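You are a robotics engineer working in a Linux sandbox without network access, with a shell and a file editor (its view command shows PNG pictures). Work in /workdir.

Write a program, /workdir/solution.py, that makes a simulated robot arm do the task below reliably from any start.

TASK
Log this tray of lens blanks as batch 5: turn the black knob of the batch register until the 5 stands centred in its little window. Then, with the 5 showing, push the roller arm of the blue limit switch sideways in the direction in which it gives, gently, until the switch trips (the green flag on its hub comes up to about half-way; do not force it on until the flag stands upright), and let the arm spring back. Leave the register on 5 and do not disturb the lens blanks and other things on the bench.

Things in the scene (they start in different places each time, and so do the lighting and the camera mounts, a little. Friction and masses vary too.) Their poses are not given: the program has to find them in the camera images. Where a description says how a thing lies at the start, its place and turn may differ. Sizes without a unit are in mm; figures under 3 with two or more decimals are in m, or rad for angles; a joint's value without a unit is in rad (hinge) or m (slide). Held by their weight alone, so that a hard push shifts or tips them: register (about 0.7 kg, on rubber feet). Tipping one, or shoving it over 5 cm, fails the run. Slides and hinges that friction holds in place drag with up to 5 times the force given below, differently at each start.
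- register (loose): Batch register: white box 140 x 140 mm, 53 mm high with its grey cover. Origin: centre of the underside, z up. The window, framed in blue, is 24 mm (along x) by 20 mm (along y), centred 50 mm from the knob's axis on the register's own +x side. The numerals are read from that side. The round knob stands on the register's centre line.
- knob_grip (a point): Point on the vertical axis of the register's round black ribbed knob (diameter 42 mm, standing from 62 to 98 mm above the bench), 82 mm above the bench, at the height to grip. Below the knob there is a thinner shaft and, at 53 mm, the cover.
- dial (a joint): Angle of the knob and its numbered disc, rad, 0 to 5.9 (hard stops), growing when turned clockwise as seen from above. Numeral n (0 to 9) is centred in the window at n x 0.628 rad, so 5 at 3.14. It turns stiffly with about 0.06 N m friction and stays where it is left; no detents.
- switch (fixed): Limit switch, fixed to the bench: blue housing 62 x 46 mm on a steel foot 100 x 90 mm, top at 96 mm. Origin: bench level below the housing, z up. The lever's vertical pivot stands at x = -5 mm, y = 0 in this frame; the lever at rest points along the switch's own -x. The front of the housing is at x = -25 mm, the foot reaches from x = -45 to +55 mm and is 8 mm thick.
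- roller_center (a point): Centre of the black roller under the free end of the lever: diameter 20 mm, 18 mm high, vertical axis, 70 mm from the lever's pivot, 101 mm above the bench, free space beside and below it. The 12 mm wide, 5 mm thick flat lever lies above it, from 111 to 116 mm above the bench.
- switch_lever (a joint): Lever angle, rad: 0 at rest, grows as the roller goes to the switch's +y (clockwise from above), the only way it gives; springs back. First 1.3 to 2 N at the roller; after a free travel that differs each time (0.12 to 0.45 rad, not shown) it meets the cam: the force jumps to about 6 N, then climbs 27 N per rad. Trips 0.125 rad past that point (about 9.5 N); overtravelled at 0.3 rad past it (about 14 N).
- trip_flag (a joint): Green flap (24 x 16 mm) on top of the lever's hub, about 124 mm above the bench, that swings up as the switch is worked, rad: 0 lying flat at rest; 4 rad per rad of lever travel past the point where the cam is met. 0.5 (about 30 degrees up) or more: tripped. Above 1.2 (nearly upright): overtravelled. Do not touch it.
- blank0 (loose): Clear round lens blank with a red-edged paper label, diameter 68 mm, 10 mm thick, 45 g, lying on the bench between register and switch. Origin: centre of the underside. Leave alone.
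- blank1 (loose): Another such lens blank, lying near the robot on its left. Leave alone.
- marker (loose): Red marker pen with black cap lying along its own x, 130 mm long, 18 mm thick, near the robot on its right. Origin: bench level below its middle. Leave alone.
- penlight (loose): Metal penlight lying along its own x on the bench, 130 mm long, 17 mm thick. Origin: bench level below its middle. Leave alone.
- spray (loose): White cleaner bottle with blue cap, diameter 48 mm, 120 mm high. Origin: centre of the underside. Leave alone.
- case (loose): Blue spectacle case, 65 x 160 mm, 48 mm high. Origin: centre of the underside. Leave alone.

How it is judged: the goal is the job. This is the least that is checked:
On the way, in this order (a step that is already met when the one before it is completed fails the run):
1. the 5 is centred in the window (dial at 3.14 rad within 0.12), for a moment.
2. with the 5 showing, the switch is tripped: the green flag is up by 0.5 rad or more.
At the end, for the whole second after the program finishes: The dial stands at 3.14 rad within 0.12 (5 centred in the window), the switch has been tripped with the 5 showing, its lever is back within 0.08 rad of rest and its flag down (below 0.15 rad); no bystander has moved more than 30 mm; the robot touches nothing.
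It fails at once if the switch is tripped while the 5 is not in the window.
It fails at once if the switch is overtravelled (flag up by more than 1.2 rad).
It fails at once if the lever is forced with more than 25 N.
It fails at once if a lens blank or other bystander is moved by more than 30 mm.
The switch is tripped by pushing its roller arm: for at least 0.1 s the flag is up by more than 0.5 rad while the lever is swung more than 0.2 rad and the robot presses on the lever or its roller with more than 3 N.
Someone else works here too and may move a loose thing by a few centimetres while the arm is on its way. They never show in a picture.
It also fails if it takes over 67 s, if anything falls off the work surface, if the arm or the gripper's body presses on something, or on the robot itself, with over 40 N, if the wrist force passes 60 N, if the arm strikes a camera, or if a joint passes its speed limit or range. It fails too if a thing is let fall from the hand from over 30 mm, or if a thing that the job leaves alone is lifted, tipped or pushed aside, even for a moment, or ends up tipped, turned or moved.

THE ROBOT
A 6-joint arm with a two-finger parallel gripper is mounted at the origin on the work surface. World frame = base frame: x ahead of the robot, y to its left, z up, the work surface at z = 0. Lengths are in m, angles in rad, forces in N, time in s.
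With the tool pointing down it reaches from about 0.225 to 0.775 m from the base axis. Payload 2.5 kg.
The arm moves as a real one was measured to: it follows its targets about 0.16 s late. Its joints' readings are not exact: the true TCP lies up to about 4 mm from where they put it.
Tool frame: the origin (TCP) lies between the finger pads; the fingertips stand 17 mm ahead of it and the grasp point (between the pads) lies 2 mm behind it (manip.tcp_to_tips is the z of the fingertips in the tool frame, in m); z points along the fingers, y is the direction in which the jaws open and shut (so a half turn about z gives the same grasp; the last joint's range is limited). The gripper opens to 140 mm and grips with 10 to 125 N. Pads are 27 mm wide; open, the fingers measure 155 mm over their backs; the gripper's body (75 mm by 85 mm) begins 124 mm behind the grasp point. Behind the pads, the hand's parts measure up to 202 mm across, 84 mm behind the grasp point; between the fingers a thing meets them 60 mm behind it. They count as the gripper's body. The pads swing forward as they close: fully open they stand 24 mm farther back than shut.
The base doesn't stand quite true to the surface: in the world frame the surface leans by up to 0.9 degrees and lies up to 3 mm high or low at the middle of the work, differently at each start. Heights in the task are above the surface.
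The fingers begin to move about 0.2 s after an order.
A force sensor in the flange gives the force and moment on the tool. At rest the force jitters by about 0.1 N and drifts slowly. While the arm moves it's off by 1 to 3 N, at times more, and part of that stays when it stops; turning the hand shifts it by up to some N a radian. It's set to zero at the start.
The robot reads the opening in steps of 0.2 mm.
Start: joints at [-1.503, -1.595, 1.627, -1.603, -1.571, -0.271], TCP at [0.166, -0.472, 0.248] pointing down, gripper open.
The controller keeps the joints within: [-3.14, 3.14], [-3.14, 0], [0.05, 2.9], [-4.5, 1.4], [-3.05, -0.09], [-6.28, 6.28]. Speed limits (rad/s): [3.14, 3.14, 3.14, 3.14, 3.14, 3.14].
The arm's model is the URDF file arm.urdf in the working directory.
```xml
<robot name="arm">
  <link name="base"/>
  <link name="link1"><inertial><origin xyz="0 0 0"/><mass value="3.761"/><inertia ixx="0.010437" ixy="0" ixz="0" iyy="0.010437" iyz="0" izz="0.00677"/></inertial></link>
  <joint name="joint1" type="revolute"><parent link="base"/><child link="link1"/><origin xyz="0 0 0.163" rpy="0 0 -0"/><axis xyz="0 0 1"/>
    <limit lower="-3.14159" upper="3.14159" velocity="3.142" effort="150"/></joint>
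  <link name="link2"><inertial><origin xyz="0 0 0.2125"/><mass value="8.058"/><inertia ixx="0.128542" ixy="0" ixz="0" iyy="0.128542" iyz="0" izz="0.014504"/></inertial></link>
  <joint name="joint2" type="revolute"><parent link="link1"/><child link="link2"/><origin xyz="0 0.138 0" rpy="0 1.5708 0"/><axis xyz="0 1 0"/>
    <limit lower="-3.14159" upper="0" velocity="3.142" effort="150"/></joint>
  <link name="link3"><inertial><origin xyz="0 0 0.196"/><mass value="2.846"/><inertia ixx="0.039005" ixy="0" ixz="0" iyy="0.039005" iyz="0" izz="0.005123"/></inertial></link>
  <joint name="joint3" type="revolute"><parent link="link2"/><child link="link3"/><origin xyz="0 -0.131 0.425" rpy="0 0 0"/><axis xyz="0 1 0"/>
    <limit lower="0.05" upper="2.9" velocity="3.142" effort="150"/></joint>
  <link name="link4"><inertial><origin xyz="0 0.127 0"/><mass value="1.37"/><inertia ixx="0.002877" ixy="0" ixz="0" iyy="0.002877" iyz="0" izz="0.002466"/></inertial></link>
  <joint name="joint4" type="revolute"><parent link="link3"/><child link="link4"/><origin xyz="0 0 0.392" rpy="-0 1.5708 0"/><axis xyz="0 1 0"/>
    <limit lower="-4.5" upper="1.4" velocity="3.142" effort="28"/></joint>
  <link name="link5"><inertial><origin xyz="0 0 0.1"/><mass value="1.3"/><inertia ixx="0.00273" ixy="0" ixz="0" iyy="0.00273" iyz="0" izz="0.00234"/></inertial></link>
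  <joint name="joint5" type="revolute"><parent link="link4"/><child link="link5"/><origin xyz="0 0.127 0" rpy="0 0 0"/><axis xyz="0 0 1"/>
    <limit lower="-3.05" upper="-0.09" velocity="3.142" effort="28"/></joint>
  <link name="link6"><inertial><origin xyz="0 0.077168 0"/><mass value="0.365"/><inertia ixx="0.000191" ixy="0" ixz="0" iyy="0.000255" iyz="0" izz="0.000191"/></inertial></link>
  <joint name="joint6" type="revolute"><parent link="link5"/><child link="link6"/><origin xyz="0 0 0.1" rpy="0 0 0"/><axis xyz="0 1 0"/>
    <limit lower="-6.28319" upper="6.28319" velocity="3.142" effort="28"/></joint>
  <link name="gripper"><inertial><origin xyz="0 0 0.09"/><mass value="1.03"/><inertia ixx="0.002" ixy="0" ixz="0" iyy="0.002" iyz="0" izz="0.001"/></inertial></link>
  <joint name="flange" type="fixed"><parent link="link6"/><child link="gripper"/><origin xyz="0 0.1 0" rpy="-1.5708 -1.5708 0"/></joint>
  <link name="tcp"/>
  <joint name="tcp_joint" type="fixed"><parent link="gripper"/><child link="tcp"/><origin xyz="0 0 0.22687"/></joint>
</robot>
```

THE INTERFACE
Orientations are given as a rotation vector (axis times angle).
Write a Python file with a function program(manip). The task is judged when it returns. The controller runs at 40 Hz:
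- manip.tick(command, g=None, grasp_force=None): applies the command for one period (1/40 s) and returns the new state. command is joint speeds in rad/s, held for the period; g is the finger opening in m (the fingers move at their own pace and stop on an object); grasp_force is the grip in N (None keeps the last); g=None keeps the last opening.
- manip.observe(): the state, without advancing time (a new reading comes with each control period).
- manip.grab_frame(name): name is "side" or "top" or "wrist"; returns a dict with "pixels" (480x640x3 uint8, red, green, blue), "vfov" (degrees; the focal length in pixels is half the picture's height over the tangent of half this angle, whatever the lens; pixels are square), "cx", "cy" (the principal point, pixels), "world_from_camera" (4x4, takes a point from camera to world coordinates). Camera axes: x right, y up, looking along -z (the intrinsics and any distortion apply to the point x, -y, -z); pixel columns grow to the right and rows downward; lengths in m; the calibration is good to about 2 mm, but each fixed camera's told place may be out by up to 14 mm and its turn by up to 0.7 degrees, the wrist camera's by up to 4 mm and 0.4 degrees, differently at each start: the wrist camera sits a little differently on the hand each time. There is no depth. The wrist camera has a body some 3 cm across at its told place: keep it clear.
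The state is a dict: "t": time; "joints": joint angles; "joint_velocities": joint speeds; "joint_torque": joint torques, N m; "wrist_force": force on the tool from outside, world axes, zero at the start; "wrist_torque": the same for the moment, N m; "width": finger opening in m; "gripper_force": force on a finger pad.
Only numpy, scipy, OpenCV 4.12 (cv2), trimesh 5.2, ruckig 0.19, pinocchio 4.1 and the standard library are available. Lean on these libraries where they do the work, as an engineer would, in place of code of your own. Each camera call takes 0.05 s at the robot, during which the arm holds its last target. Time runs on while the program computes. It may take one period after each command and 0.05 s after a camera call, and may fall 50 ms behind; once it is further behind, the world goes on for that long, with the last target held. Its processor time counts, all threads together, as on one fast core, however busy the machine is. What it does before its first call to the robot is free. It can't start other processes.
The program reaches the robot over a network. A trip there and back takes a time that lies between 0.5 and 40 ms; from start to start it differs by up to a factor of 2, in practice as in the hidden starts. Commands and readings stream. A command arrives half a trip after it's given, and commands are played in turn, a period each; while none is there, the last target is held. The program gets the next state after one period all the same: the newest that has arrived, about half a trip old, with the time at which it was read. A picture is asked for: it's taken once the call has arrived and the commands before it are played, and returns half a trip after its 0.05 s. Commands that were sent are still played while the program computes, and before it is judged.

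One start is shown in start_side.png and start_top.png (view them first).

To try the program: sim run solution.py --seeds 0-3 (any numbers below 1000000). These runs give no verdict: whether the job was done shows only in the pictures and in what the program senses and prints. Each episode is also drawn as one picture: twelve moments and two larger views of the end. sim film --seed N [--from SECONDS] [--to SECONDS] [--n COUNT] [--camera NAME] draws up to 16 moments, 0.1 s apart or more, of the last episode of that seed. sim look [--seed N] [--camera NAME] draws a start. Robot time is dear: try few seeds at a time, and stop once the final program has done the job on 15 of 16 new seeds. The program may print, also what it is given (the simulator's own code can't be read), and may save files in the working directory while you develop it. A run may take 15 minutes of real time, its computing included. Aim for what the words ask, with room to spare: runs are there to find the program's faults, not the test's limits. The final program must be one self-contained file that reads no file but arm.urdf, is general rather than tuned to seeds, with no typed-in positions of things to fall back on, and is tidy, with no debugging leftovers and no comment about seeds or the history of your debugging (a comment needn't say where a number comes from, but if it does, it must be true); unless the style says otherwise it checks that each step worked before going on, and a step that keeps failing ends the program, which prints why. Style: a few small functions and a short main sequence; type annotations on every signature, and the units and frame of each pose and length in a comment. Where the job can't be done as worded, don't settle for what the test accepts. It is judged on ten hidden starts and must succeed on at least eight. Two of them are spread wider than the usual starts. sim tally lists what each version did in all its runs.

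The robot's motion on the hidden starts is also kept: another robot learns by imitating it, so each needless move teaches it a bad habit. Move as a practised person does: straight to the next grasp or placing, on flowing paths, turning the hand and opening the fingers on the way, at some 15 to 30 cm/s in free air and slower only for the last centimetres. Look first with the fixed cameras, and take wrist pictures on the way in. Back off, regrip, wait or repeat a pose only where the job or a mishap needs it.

View /workdir/start_side.png

View /workdir/start_top.png

```bash
cd /workdir; ls -la; sim --help; sim run --help; sim look --help; sim film --help; nproc; python --version
```

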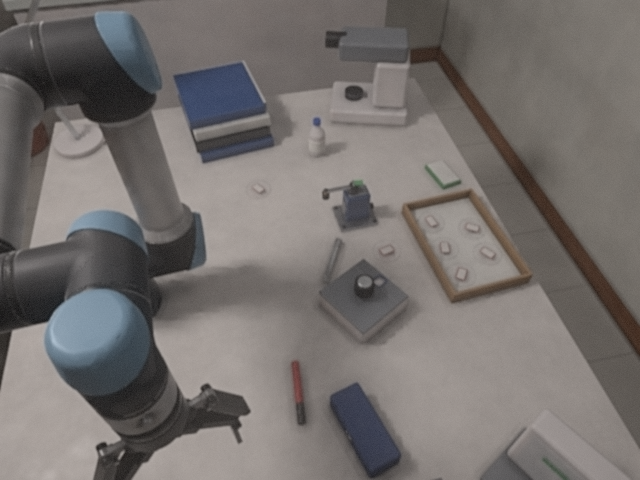

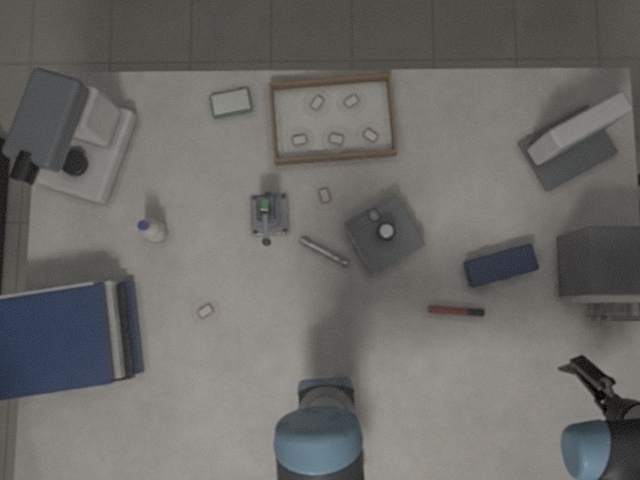

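```text
total 784
drwxr-xr-x  3 agent agent   4096 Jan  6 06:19 .
drwxr-xr-x 23 root  root    4096 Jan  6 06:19 ..
-rw-r--r--  1 agent agent   2854 Jan  1  1970 arm.urdf
drwxr-xr-x  2 agent agent   4096 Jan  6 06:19 pics
-rw-r--r--  1 agent agent 386913 Jan  1  1970 start_side.png
-rw-r--r--  1 agent agent 396562 Jan  1  1970 start_top.png
usage: sim [-h] {run,look,film,tally} ...

positional arguments:
  {run,look,film,tally}

options:
  -h, --help            show this help message and exit
usage: sim run [-h] [--seeds SEEDS] [--film] program

positional arguments:
  program

options:
  -h, --help     show this help message and exit
  --seeds SEEDS
  --film
usage: sim look [-h] [--seed SEED] [--camera CAMERA]

options:
  -h, --help       show this help message and exit
  --seed SEED
  --camera CAMERA
usage: sim film [-h] [--seed SEED] [--from START] [--to STOP] [--n N]
                [--camera CAMERA]

options:
  -h, --help       show this help message and exit
  --seed SEED
  --from START
  --to STOP
  --n N
  --camera CAMERA
4
Python 3.13.15
```

```bash
cd /workdir; for s in 1 2 3; do sim look --seed $s; done; sim look --seed 1 --camera wrist; ls pics; sim tally
```

```text
picture: /workdir/pics/look_1.png
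picture: /workdir/pics/look_2.png
picture: /workdir/pics/look_3.png
picture: /workdir/pics/look_4.png
look_1.png
look_2.png
look_3.png
look_4.png
no runs yet
```

View /workdir/pics/look_1.png

View /workdir/pics/look_2.png

View /workdir/pics/look_4.png

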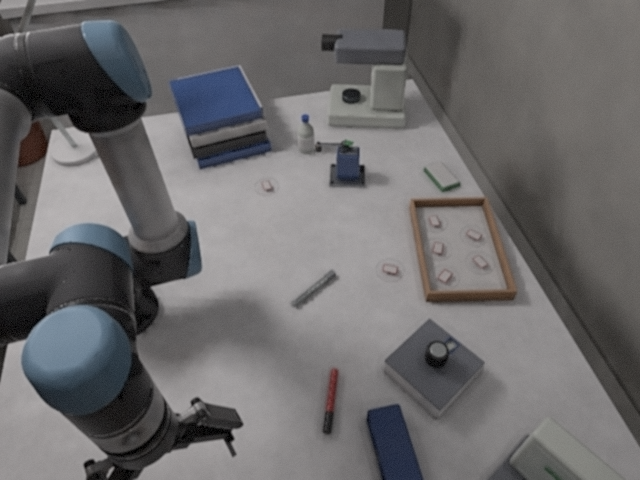

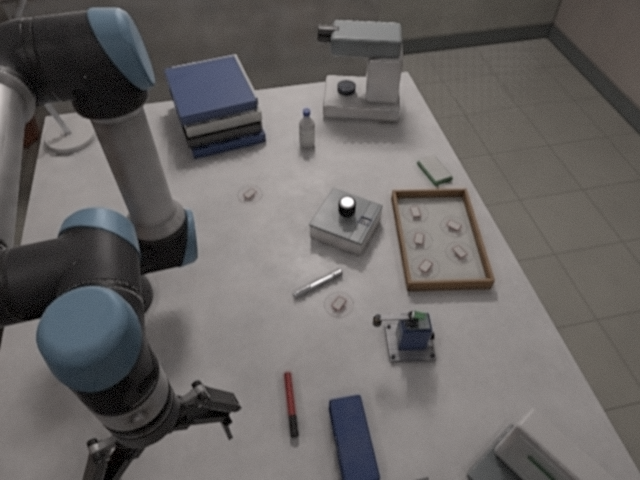

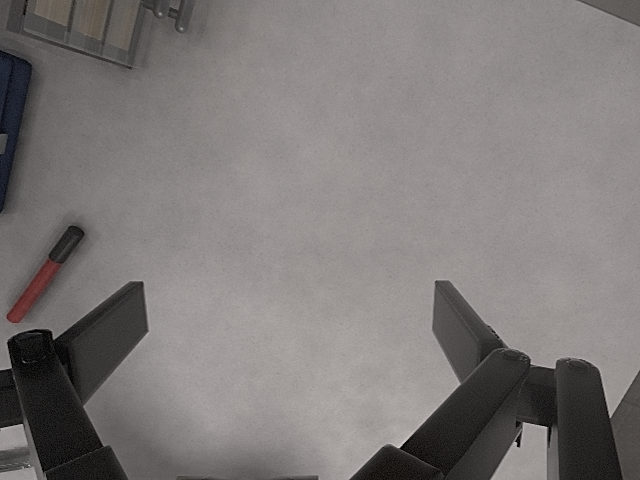

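```bash
cd /workdir; mkdir -p data dev; cat > dev/probe0.py <<'E'
import pickle, numpy as np, os, time
def program(manip):
    s=manip.observe()
    print(s, [a for a in dir(manip) if not a.startswith('_')], manip.tcp_to_tips)
    d={n:manip.grab_frame(n) for n in ('top','side','wrist')}
    for n,f in d.items(): print(n,{k:(np.round(v,4) if k!='pixels' else 0) for k,v in f.items()})
    d['s']=s
    k=len([f for f in os.listdir('data') if f.startswith('start')])
    pickle.dump(d,open(f'data/start{k}.pkl','wb'))
E
sim run dev/probe0.py --seeds 0-1; ls data
```

```text
seed 0: ran (1.45 s)
  peaks (forces smoothed over 0.04 s; joint_speed as a share of its limit): {'wrist_N': 0.02, 'joint_speed': 0.0}
  printed:
    {'t': 0.0, 'joints': array([-1.503324, -1.594512,  1.627248, -1.603488, -1.5708  , -0.271356]), 'joint_velocities': array([ 1.05292540e-03, -6.38588090e-05, -1.24015250e-03, -1.07284698e-04,
           -8.19773135e-04, -2.37437636e-04]), 'joint_torque': array([-1.33576153e-01, -2.24320075e+01, -2.37252066e+01, -2.65508510e+00,
           -5.08847145e-03,  1.87663579e-03]), 'wrist_force': array([0., 0., 0.]), 'wrist_torque': array([-7.68901609e-05, -1.08186913e-03,  6.54433887e-04]), 'gripper_force': 0.0, 'width': 0.139941} ['MotionError', 'grab_frame', 'observe', 'tcp_to_tips', 'tick'] 0.017
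    top {'pixels': 0, 'vfov': np.float64(46.1614), 'cx': np.float64(317.91), 'cy': np.float64(247.624), 'world_from_camera': array([[-1.3000e-02,  9.9330e-01, -1.1440e-01,  3.2650e-01],
           [-9.9990e-01, -1.3800e-02, -5.8000e-03,  1.1000e-03],
           [-7.4000e-03,  1.1430e-01,  9.9340e-01,  1.3657e+00],
           [ 0.0000e+00,  0.0000e+00,  0.0000e+00,  1.0000e+00]])}
    side {'pixels': 0, 'vfov': np.float64(51.0), 'cx': np.float64(321.3945), 'cy': np.float64(239.0039), 'world_from_camera': array([[ 0.9814,  0.1458, -0.1252,  0.3229],
           [-0.1921,  0.7331, -0.6524, -0.7302],
           [-0.0033,  0.6643,  0.7475,  0.9462],
           [ 0.    ,  0.    ,  0.    ,  1.    ]])}
    wrist {'pixels': 0, 'vfov': np.float64(57.6573), 'cx': np.float64(324.1228), 'cy': np.float64(239.5999), 'world_from_camera': array([[-9.430e-01,  3.228e-01,  8.060e-02,  1.805e-01],
           [-3.327e-01, -9.146e-01, -2.299e-01, -5.534e-01],
           [-5.000e-04, -2.436e-01,  9.699e-01,  4.556e-01],
           [ 0.000e+00,  0.000e+00,  0.000e+00,  1.000e+00]])}
seed 1: ran (1.56 s, 0.11 s of it while the program computed)
  peaks (forces smoothed over 0.04 s; joint_speed as a share of its limit): {'wrist_N': 0.02, 'joint_speed': 0.0}
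  printed:
    {'t': 0.0, 'joints': array([-1.5033  , -1.594488,  1.6272  , -1.603524, -1.570788, -0.271284]), 'joint_velocities': array([-8.97760997e-05,  3.42968784e-04, -6.54279504e-04, -5.68998938e-04,
            1.32942163e-03,  8.84574543e-04]), 'joint_torque': array([ 2.95260813e-01, -2.27933211e+01, -2.37000106e+01, -2.63863112e+00,
            2.45889052e-02,  4.46943339e-03]), 'wrist_force': array([0., 0., 0.]), 'wrist_torque': array([0.01253948, 0.00835917, 0.00472501]), 'gripper_force': 0.0, 'width': 0.139941} ['MotionError', 'grab_frame', 'observe', 'tcp_to_tips', 'tick'] 0.017
    top {'pixels': 0, 'vfov': np.float64(46.1614), 'cx': np.float64(317.91), 'cy': np.float64(247.624), 'world_from_camera': array([[-0.0199,  0.9936, -0.1112,  0.3159],
           [-0.9998, -0.0206, -0.0056,  0.0273],
           [-0.0078,  0.1111,  0.9938,  1.3796],
           [ 0.    ,  0.    ,  0.    ,  1.    ]])}
    side {'pixels': 0, 'vfov': np.float64(51.0), 'cx': np.float64(321.3945), 'cy': np.float64(239.0039), 'world_from_camera': array([[ 0.9747,  0.1901, -0.1175,  0.3344],
           [-0.221 ,  0.7412, -0.6339, -0.708 ],
           [-0.0334,  0.6438,  0.7645,  0.9673],
           [ 0.    ,  0.    ,  0.    ,  1.    ]])}
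    wrist {'pixels': 0, 'vfov': np.float64(57.6573), 'cx': np.float64(324.1228), 'cy': np.float64(239.5999), 'world_from_camera': array([[-9.430e-01,  3.228e-01,  8.060e-02,  1.805e-01],
           [-3.327e-01, -9.146e-01, -2.299e-01, -5.534e-01],
           [-5.000e-04, -2.436e-01,  9.699e-01,  4.556e-01],
           [ 0.000e+00,  0.000e+00,  0.000e+00,  1.000e+00]])}
2 run
start0.pkl
start1.pkl
```

```bash
cd /workdir; mkdir -p looks; for s in $(seq 0 23); do for c in top side; do p=$(sim look --seed $s --camera $c | awk '{print $2}'); mv $p looks/${c}_$s.png; done; done; sim tally
python -c "
import cv2,numpy as np
ims=[cv2.imread(f'looks/top_{s}.png') for s in range(24)]
print(ims[0].shape)
ims=[i[50:350,120:520] for i in ims]
cv2.imwrite('m1.png',np.vstack([np.hstack(ims[r*4:r*4+4]) for r in range(3)]))
cv2.imwrite('m2.png',np.vstack([np.hstack(ims[r*4:r*4+4]) for r in range(3,6)]))
"
```

View /workdir/m1.png

View /workdir/m2.png

```text
version 1, dev/probe0.py: 2 runs, on seeds 0-1; peak wrist force 0 N, highest fall 0 mm, largest shift of a thing to be left alone 0 mm
The program as it stands hasn't run.
(480, 640, 3)
```

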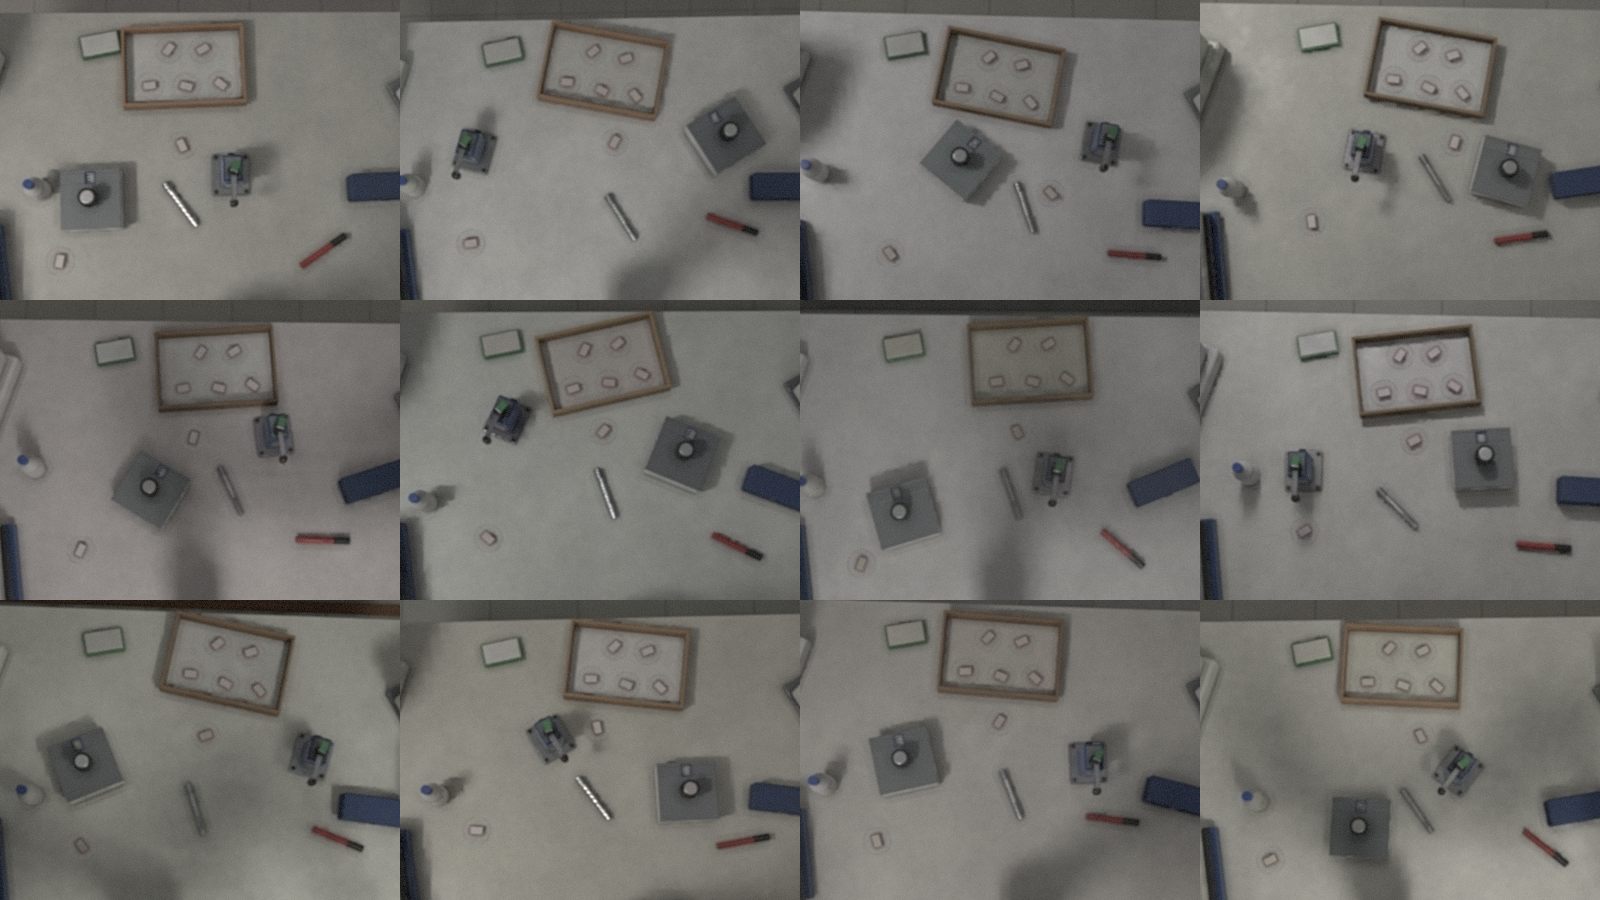

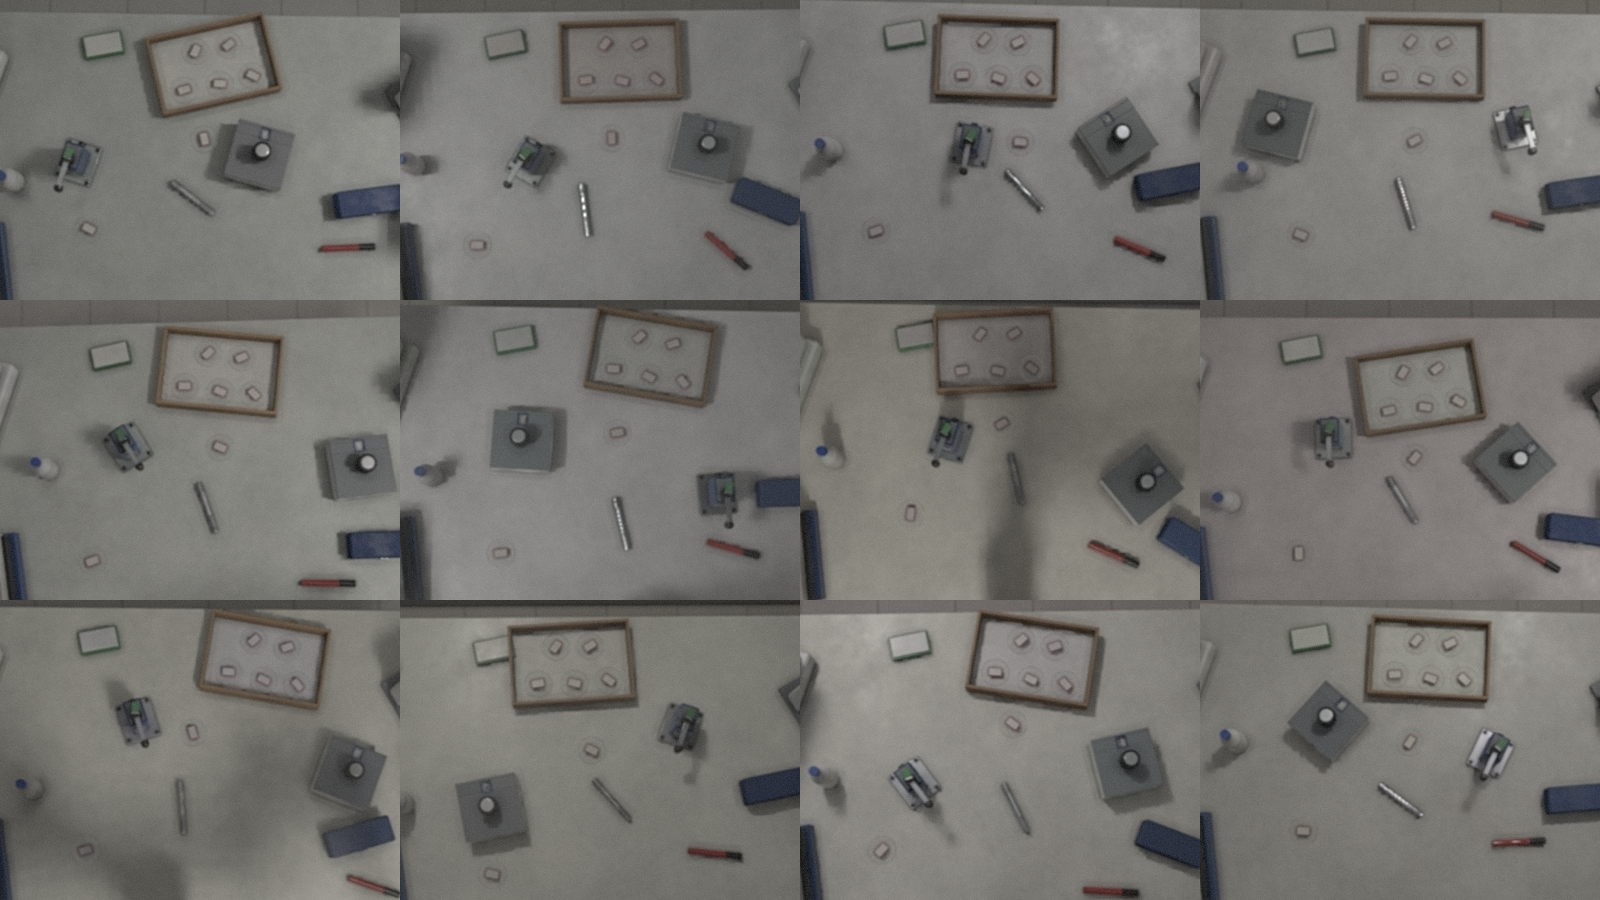

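```bash
cd /workdir; cat > dev/a.py <<'E'
import pickle,numpy as np,pinocchio as pin,cv2
np.set_printoptions(precision=4,suppress=True)
m=pin.buildModelFromUrdf('arm.urdf');d=m.createData();f=m.getFrameId('tcp')
for k in (0,1):
    D=pickle.load(open(f'data/start{k}.pkl','rb'))
    pin.framesForwardKinematics(m,d,D['s']['joints']);T=d.oMf[f].homogeneous
    print(T);print(np.linalg.inv(T)@D['wrist']['world_from_camera'])
    print(np.abs(D['top']['pixels'][...,::-1].astype(int)-cv2.imread(f'looks/top_{k}.png')).mean())
a=cv2.imread('looks/top_0.png')[170:300,160:400];b=cv2.imread('looks/side_2.png')[170:380,290:470]
cv2.imwrite('m1.png',np.vstack([cv2.resize(a,(1200,650),interpolation=cv2.INTER_CUBIC)]))
cv2.imwrite('m2.png',cv2.resize(b,None,fx=5,fy=5,interpolation=cv2.INTER_CUBIC))
E
python dev/a.py
```

View /workdir/m1.png

View /workdir/m2.png

```text
[[ 0.3323 -0.9432  0.      0.1662]
 [-0.9432 -0.3323 -0.     -0.4716]
 [ 0.     -0.     -1.      0.2482]
 [ 0.      0.      0.      1.    ]]
[[ 0.0004  0.9699  0.2436  0.0819]
 [ 1.     -0.0005  0.0004  0.0137]
 [ 0.0005  0.2436 -0.9699 -0.2074]
 [ 0.      0.      0.      1.    ]]
20.580032552083335
[[ 0.3324 -0.9431 -0.      0.1662]
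 [-0.9431 -0.3324  0.0001 -0.4716]
 [-0.0001 -0.     -1.      0.2482]
 [ 0.      0.      0.      1.    ]]
[[ 0.0003  0.9699  0.2436  0.0819]
 [ 1.     -0.0004  0.0004  0.0137]
 [ 0.0005  0.2436 -0.9699 -0.2074]
 [ 0.      0.      0.      1.    ]]
20.580032552083335
```

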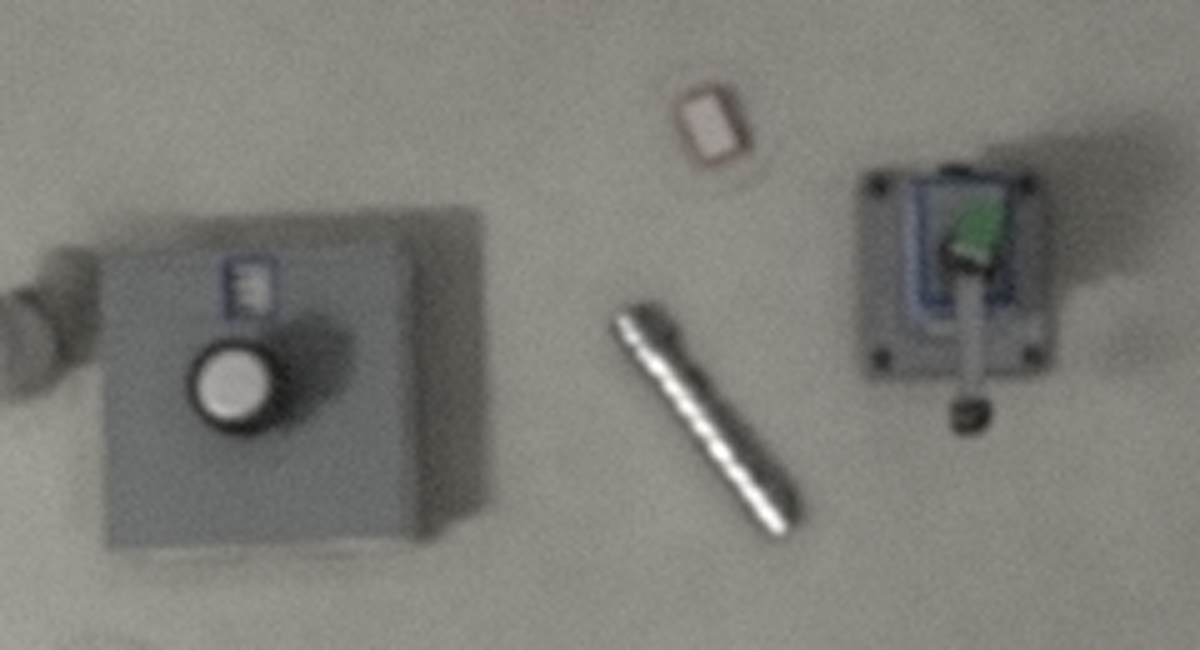

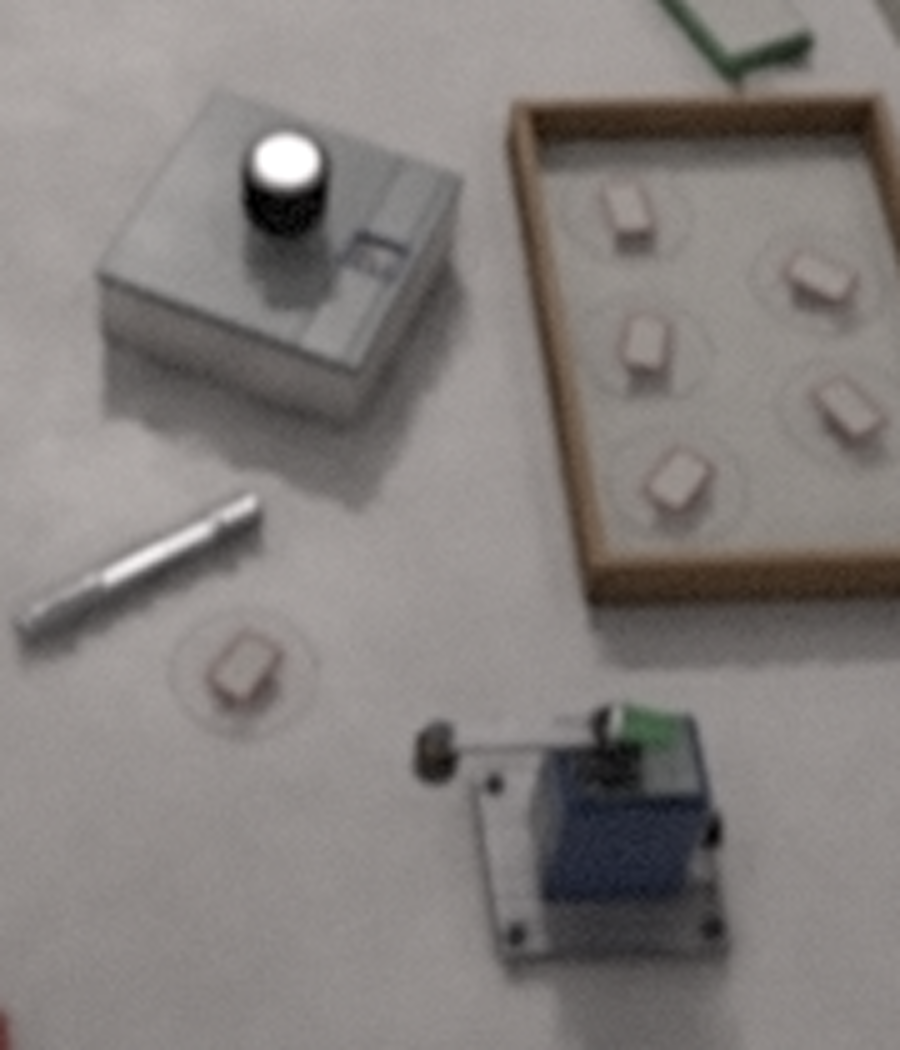

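```bash
cd /workdir; cat > dev/base.py <<'E'
import pickle, numpy as np, cv2, pinocchio as pin, ruckig
DT=1/40
M=pin.buildModelFromUrdf('arm.urdf');D=M.createData();F=M.getFrameId('tcp')
def fk(q):
    pin.framesForwardKinematics(M,D,q);return D.oMf[F].homogeneous.copy()
def ik(p,q):
    c,s=np.cos(p[3]),np.sin(p[3]);R=np.array([[c,s,0],[s,-c,0],[0,0,-1.]])
    for _ in range(3):
        T=fk(q);e=np.r_[p[:3]-T[:3,3],pin.log3(R@T[:3,:3].T)]
        q=q+np.linalg.solve(pin.computeFrameJacobian(M,D,q,F,pin.LOCAL_WORLD_ALIGNED),e)
    return q
def project(fr,P):
    T=fr['world_from_camera'];c=(P-T[:3,3])@T[:3,:3];f=240/np.tan(np.radians(fr['vfov'])/2)
    return np.stack([fr['cx']+f*c[...,0]/-c[...,2],fr['cy']+f*c[...,1]/c[...,2]],-1)
def hit(fr,uv,z):
    T=fr['world_from_camera'];f=240/np.tan(np.radians(fr['vfov'])/2)
    d=T[:3,:3]@np.array([(uv[0]-fr['cx'])/f,-(uv[1]-fr['cy'])/f,-1]);return T[:3,3]+d*(z-T[2,3])/d[2]
class Arm:
    def __init__(s,m):
        s.m=m;s.s=m.observe();s.q=s.s['joints'].copy();T=fk(s.q);s.p=np.r_[T[:3,3],np.arctan2(T[1,0],T[0,0])]
        s.o=ruckig.Ruckig(4,DT);s.i=ruckig.InputParameter(4);s.out=ruckig.OutputParameter(4);s.i.current_position=s.p
        s.log=[];s.frames=[];s.g=None;s.f=None
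    def send(s,p):
        q=ik(p,s.q);s.s=s.m.tick((q-s.q)/DT,s.g,s.f);s.q=q;s.p=np.array(p);s.log.append(dict(s.s,cmd=s.p.copy(),qc=q))
    def go(s,p,v=.25,w=2,every=0,tag='',stop=None):
        s.i.target_position=p;s.i.max_velocity=[v,v,v,w];s.i.max_acceleration=[.8,.8,.8,6];s.i.max_jerk=[5,5,5,40];k=0
        while True:
            r=s.o.update(s.i,s.out);s.out.pass_to_input(s.i);s.send(np.array(s.out.new_position));k+=1
            if every and k%every==0:s.grab(tag)
            if r!=ruckig.Result.Working:return
            if stop and stop():
                s.i.current_velocity=[0]*4;s.i.current_acceleration=[0]*4;return
    def wait(s,t):
        for _ in range(int(t/DT)):s.send(s.p)
    def grab(s,tag,cam='wrist'):
        f=dict(s.m.grab_frame(cam));f.update(tag=tag,cam=cam,s=s.s,cmd=s.p.copy(),after=s.m.observe());s.frames.append(f);return f
    def save(s,name):
        pickle.dump(dict(log=s.log,frames=s.frames),open(f'data/{name}.pkl','wb'))
E
cat > dev/p1.py <<'E'
def program(manip):
    a=Arm(manip);top=a.grab('start','top');a.grab('start','side');a.grab('start')
    key=round(top['world_from_camera'][0,3],3)
    seed={0.326:0,0.327:0,0.316:1}[key]
    px={0:dict(k=(206.5,247),w=(210,228),r=(354,253),h=(354,221)),1:dict(k=(450,180),w=(436,168),r=(176,224),h=(185,193))}[seed]
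    k=hit(top,px['k'],.098);w=hit(top,px['w'],.053);r=hit(top,px['r'],.11);h=hit(top,px['h'],.12)
    yaw=np.arctan2(*(w-k)[1::-1]);sy=np.arctan2(*(h-r)[1::-1]);print(k,yaw,r,sy)
    a.g=.075
    a.go([k[0],k[1],.22,yaw],every=16,tag='in');a.wait(.4);a.grab('k22')
    a.go([k[0],k[1],.17,yaw]);a.wait(.4);a.grab('k17')
    a.go([k[0],k[1],.13,yaw]);a.wait(.4);a.grab('k13')
    a.g=.042
    a.go([k[0],k[1],.13,yaw+np.pi],every=14,w=1.5,tag='rot');a.wait(.4);a.grab('k13b')
    a.g=0
    a.go([k[0],k[1],.2,yaw+2]);
    a.go([r[0],r[1],.22,sy],every=16,tag='sin');a.wait(.4);a.grab('s22')
    a.go([r[0]+.03*np.sin(sy),r[1]-.03*np.cos(sy),.15,sy]);a.wait(.4);a.grab('s15');a.grab('s15','side')
    a.save(f'p1_{seed}')
E
cat dev/base.py dev/p1.py > dev/run.py; sim run dev/run.py --seeds 0-1
cat > dev/show.py <<'E'
import pickle,sys,cv2,numpy as np
D=pickle.load(open(sys.argv[1],'rb'));fr=D['frames'];print([(i,f['tag']) for i,f in enumerate(fr)])
idx=eval(sys.argv[2]);ims=[]
for i in idx:
    im=fr[i]['pixels'][...,::-1].copy();cv2.putText(im,f"{i} {fr[i]['tag']}",(5,20),0,.6,(0,255,255),1);ims.append(im)
while len(ims)%3:ims.append(ims[0]*0)
cv2.imwrite(sys.argv[3] if len(sys.argv)>3 else 'm1.png',np.vstack([np.hstack(ims[i:i+3]) for i in range(0,len(ims),3)]))
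E
python dev/show.py data/p1_0.pkl "range(5,17)" m1.png;python dev/show.py data/p1_1.pkl "range(-9,0)" m2.png
```

View /workdir/m1.png

View /workdir/m2.png

```text
seed 0: ran (16.22 s, 0.08 s of it while the program computed)
  peaks (forces smoothed over 0.04 s; joint_speed as a share of its limit): {'wrist_N': 1.67, 'joint_speed': 0.61}
  printed:
    [0.47741657 0.26136153 0.098     ] 0.02784746459113023 [ 0.4578539  -0.07222674  0.11      ] -0.012416907263895084
seed 1: ran (16.33 s, 0.19 s of it while the program computed)
  peaks (forces smoothed over 0.04 s; joint_speed as a share of its limit): {'wrist_N': 1.62, 'joint_speed': 0.61}
  printed:
    [ 0.61055991 -0.27463639  0.098     ] 0.490929253727587 [0.51896184 0.35731893 0.11      ] -0.3142687304118113
seed 0 drawn, picture: /workdir/pics/film_4_0.png
seed 1 drawn, picture: /workdir/pics/film_4_1.png
2 run
[(0, 'start'), (1, 'start'), (2, 'start'), (3, 'in'), (4, 'in'), (5, 'in'), (6, 'in'), (7, 'in'), (8, 'in'), (9, 'in'), (10, 'in'), (11, 'k22'), (12, 'k17'), (13, 'k13'), (14, 'rot'), (15, 'rot'), (16, 'rot'), (17, 'rot'), (18, 'rot'), (19, 'rot'), (20, 'rot'), (21, 'k13b'), (22, 'sin'), (23, 'sin'), (24, 'sin'), (25, 'sin'), (26, 's22'), (27, 's15'), (28, 's15')]
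[(0, 'start'), (1, 'start'), (2, 'start'), (3, 'in'), (4, 'in'), (5, 'in'), (6, 'in'), (7, 'in'), (8, 'k22'), (9, 'k17'), (10, 'k13'), (11, 'rot'), (12, 'rot'), (13, 'rot'), (14, 'rot'), (15, 'rot'), (16, 'rot'), (17, 'rot'), (18, 'k13b'), (19, 'sin'), (20, 'sin'), (21, 'sin'), (22, 'sin'), (23, 'sin'), (24, 'sin'), (25, 'sin'), (26, 's22'), (27, 's15'), (28, 's15')]
```

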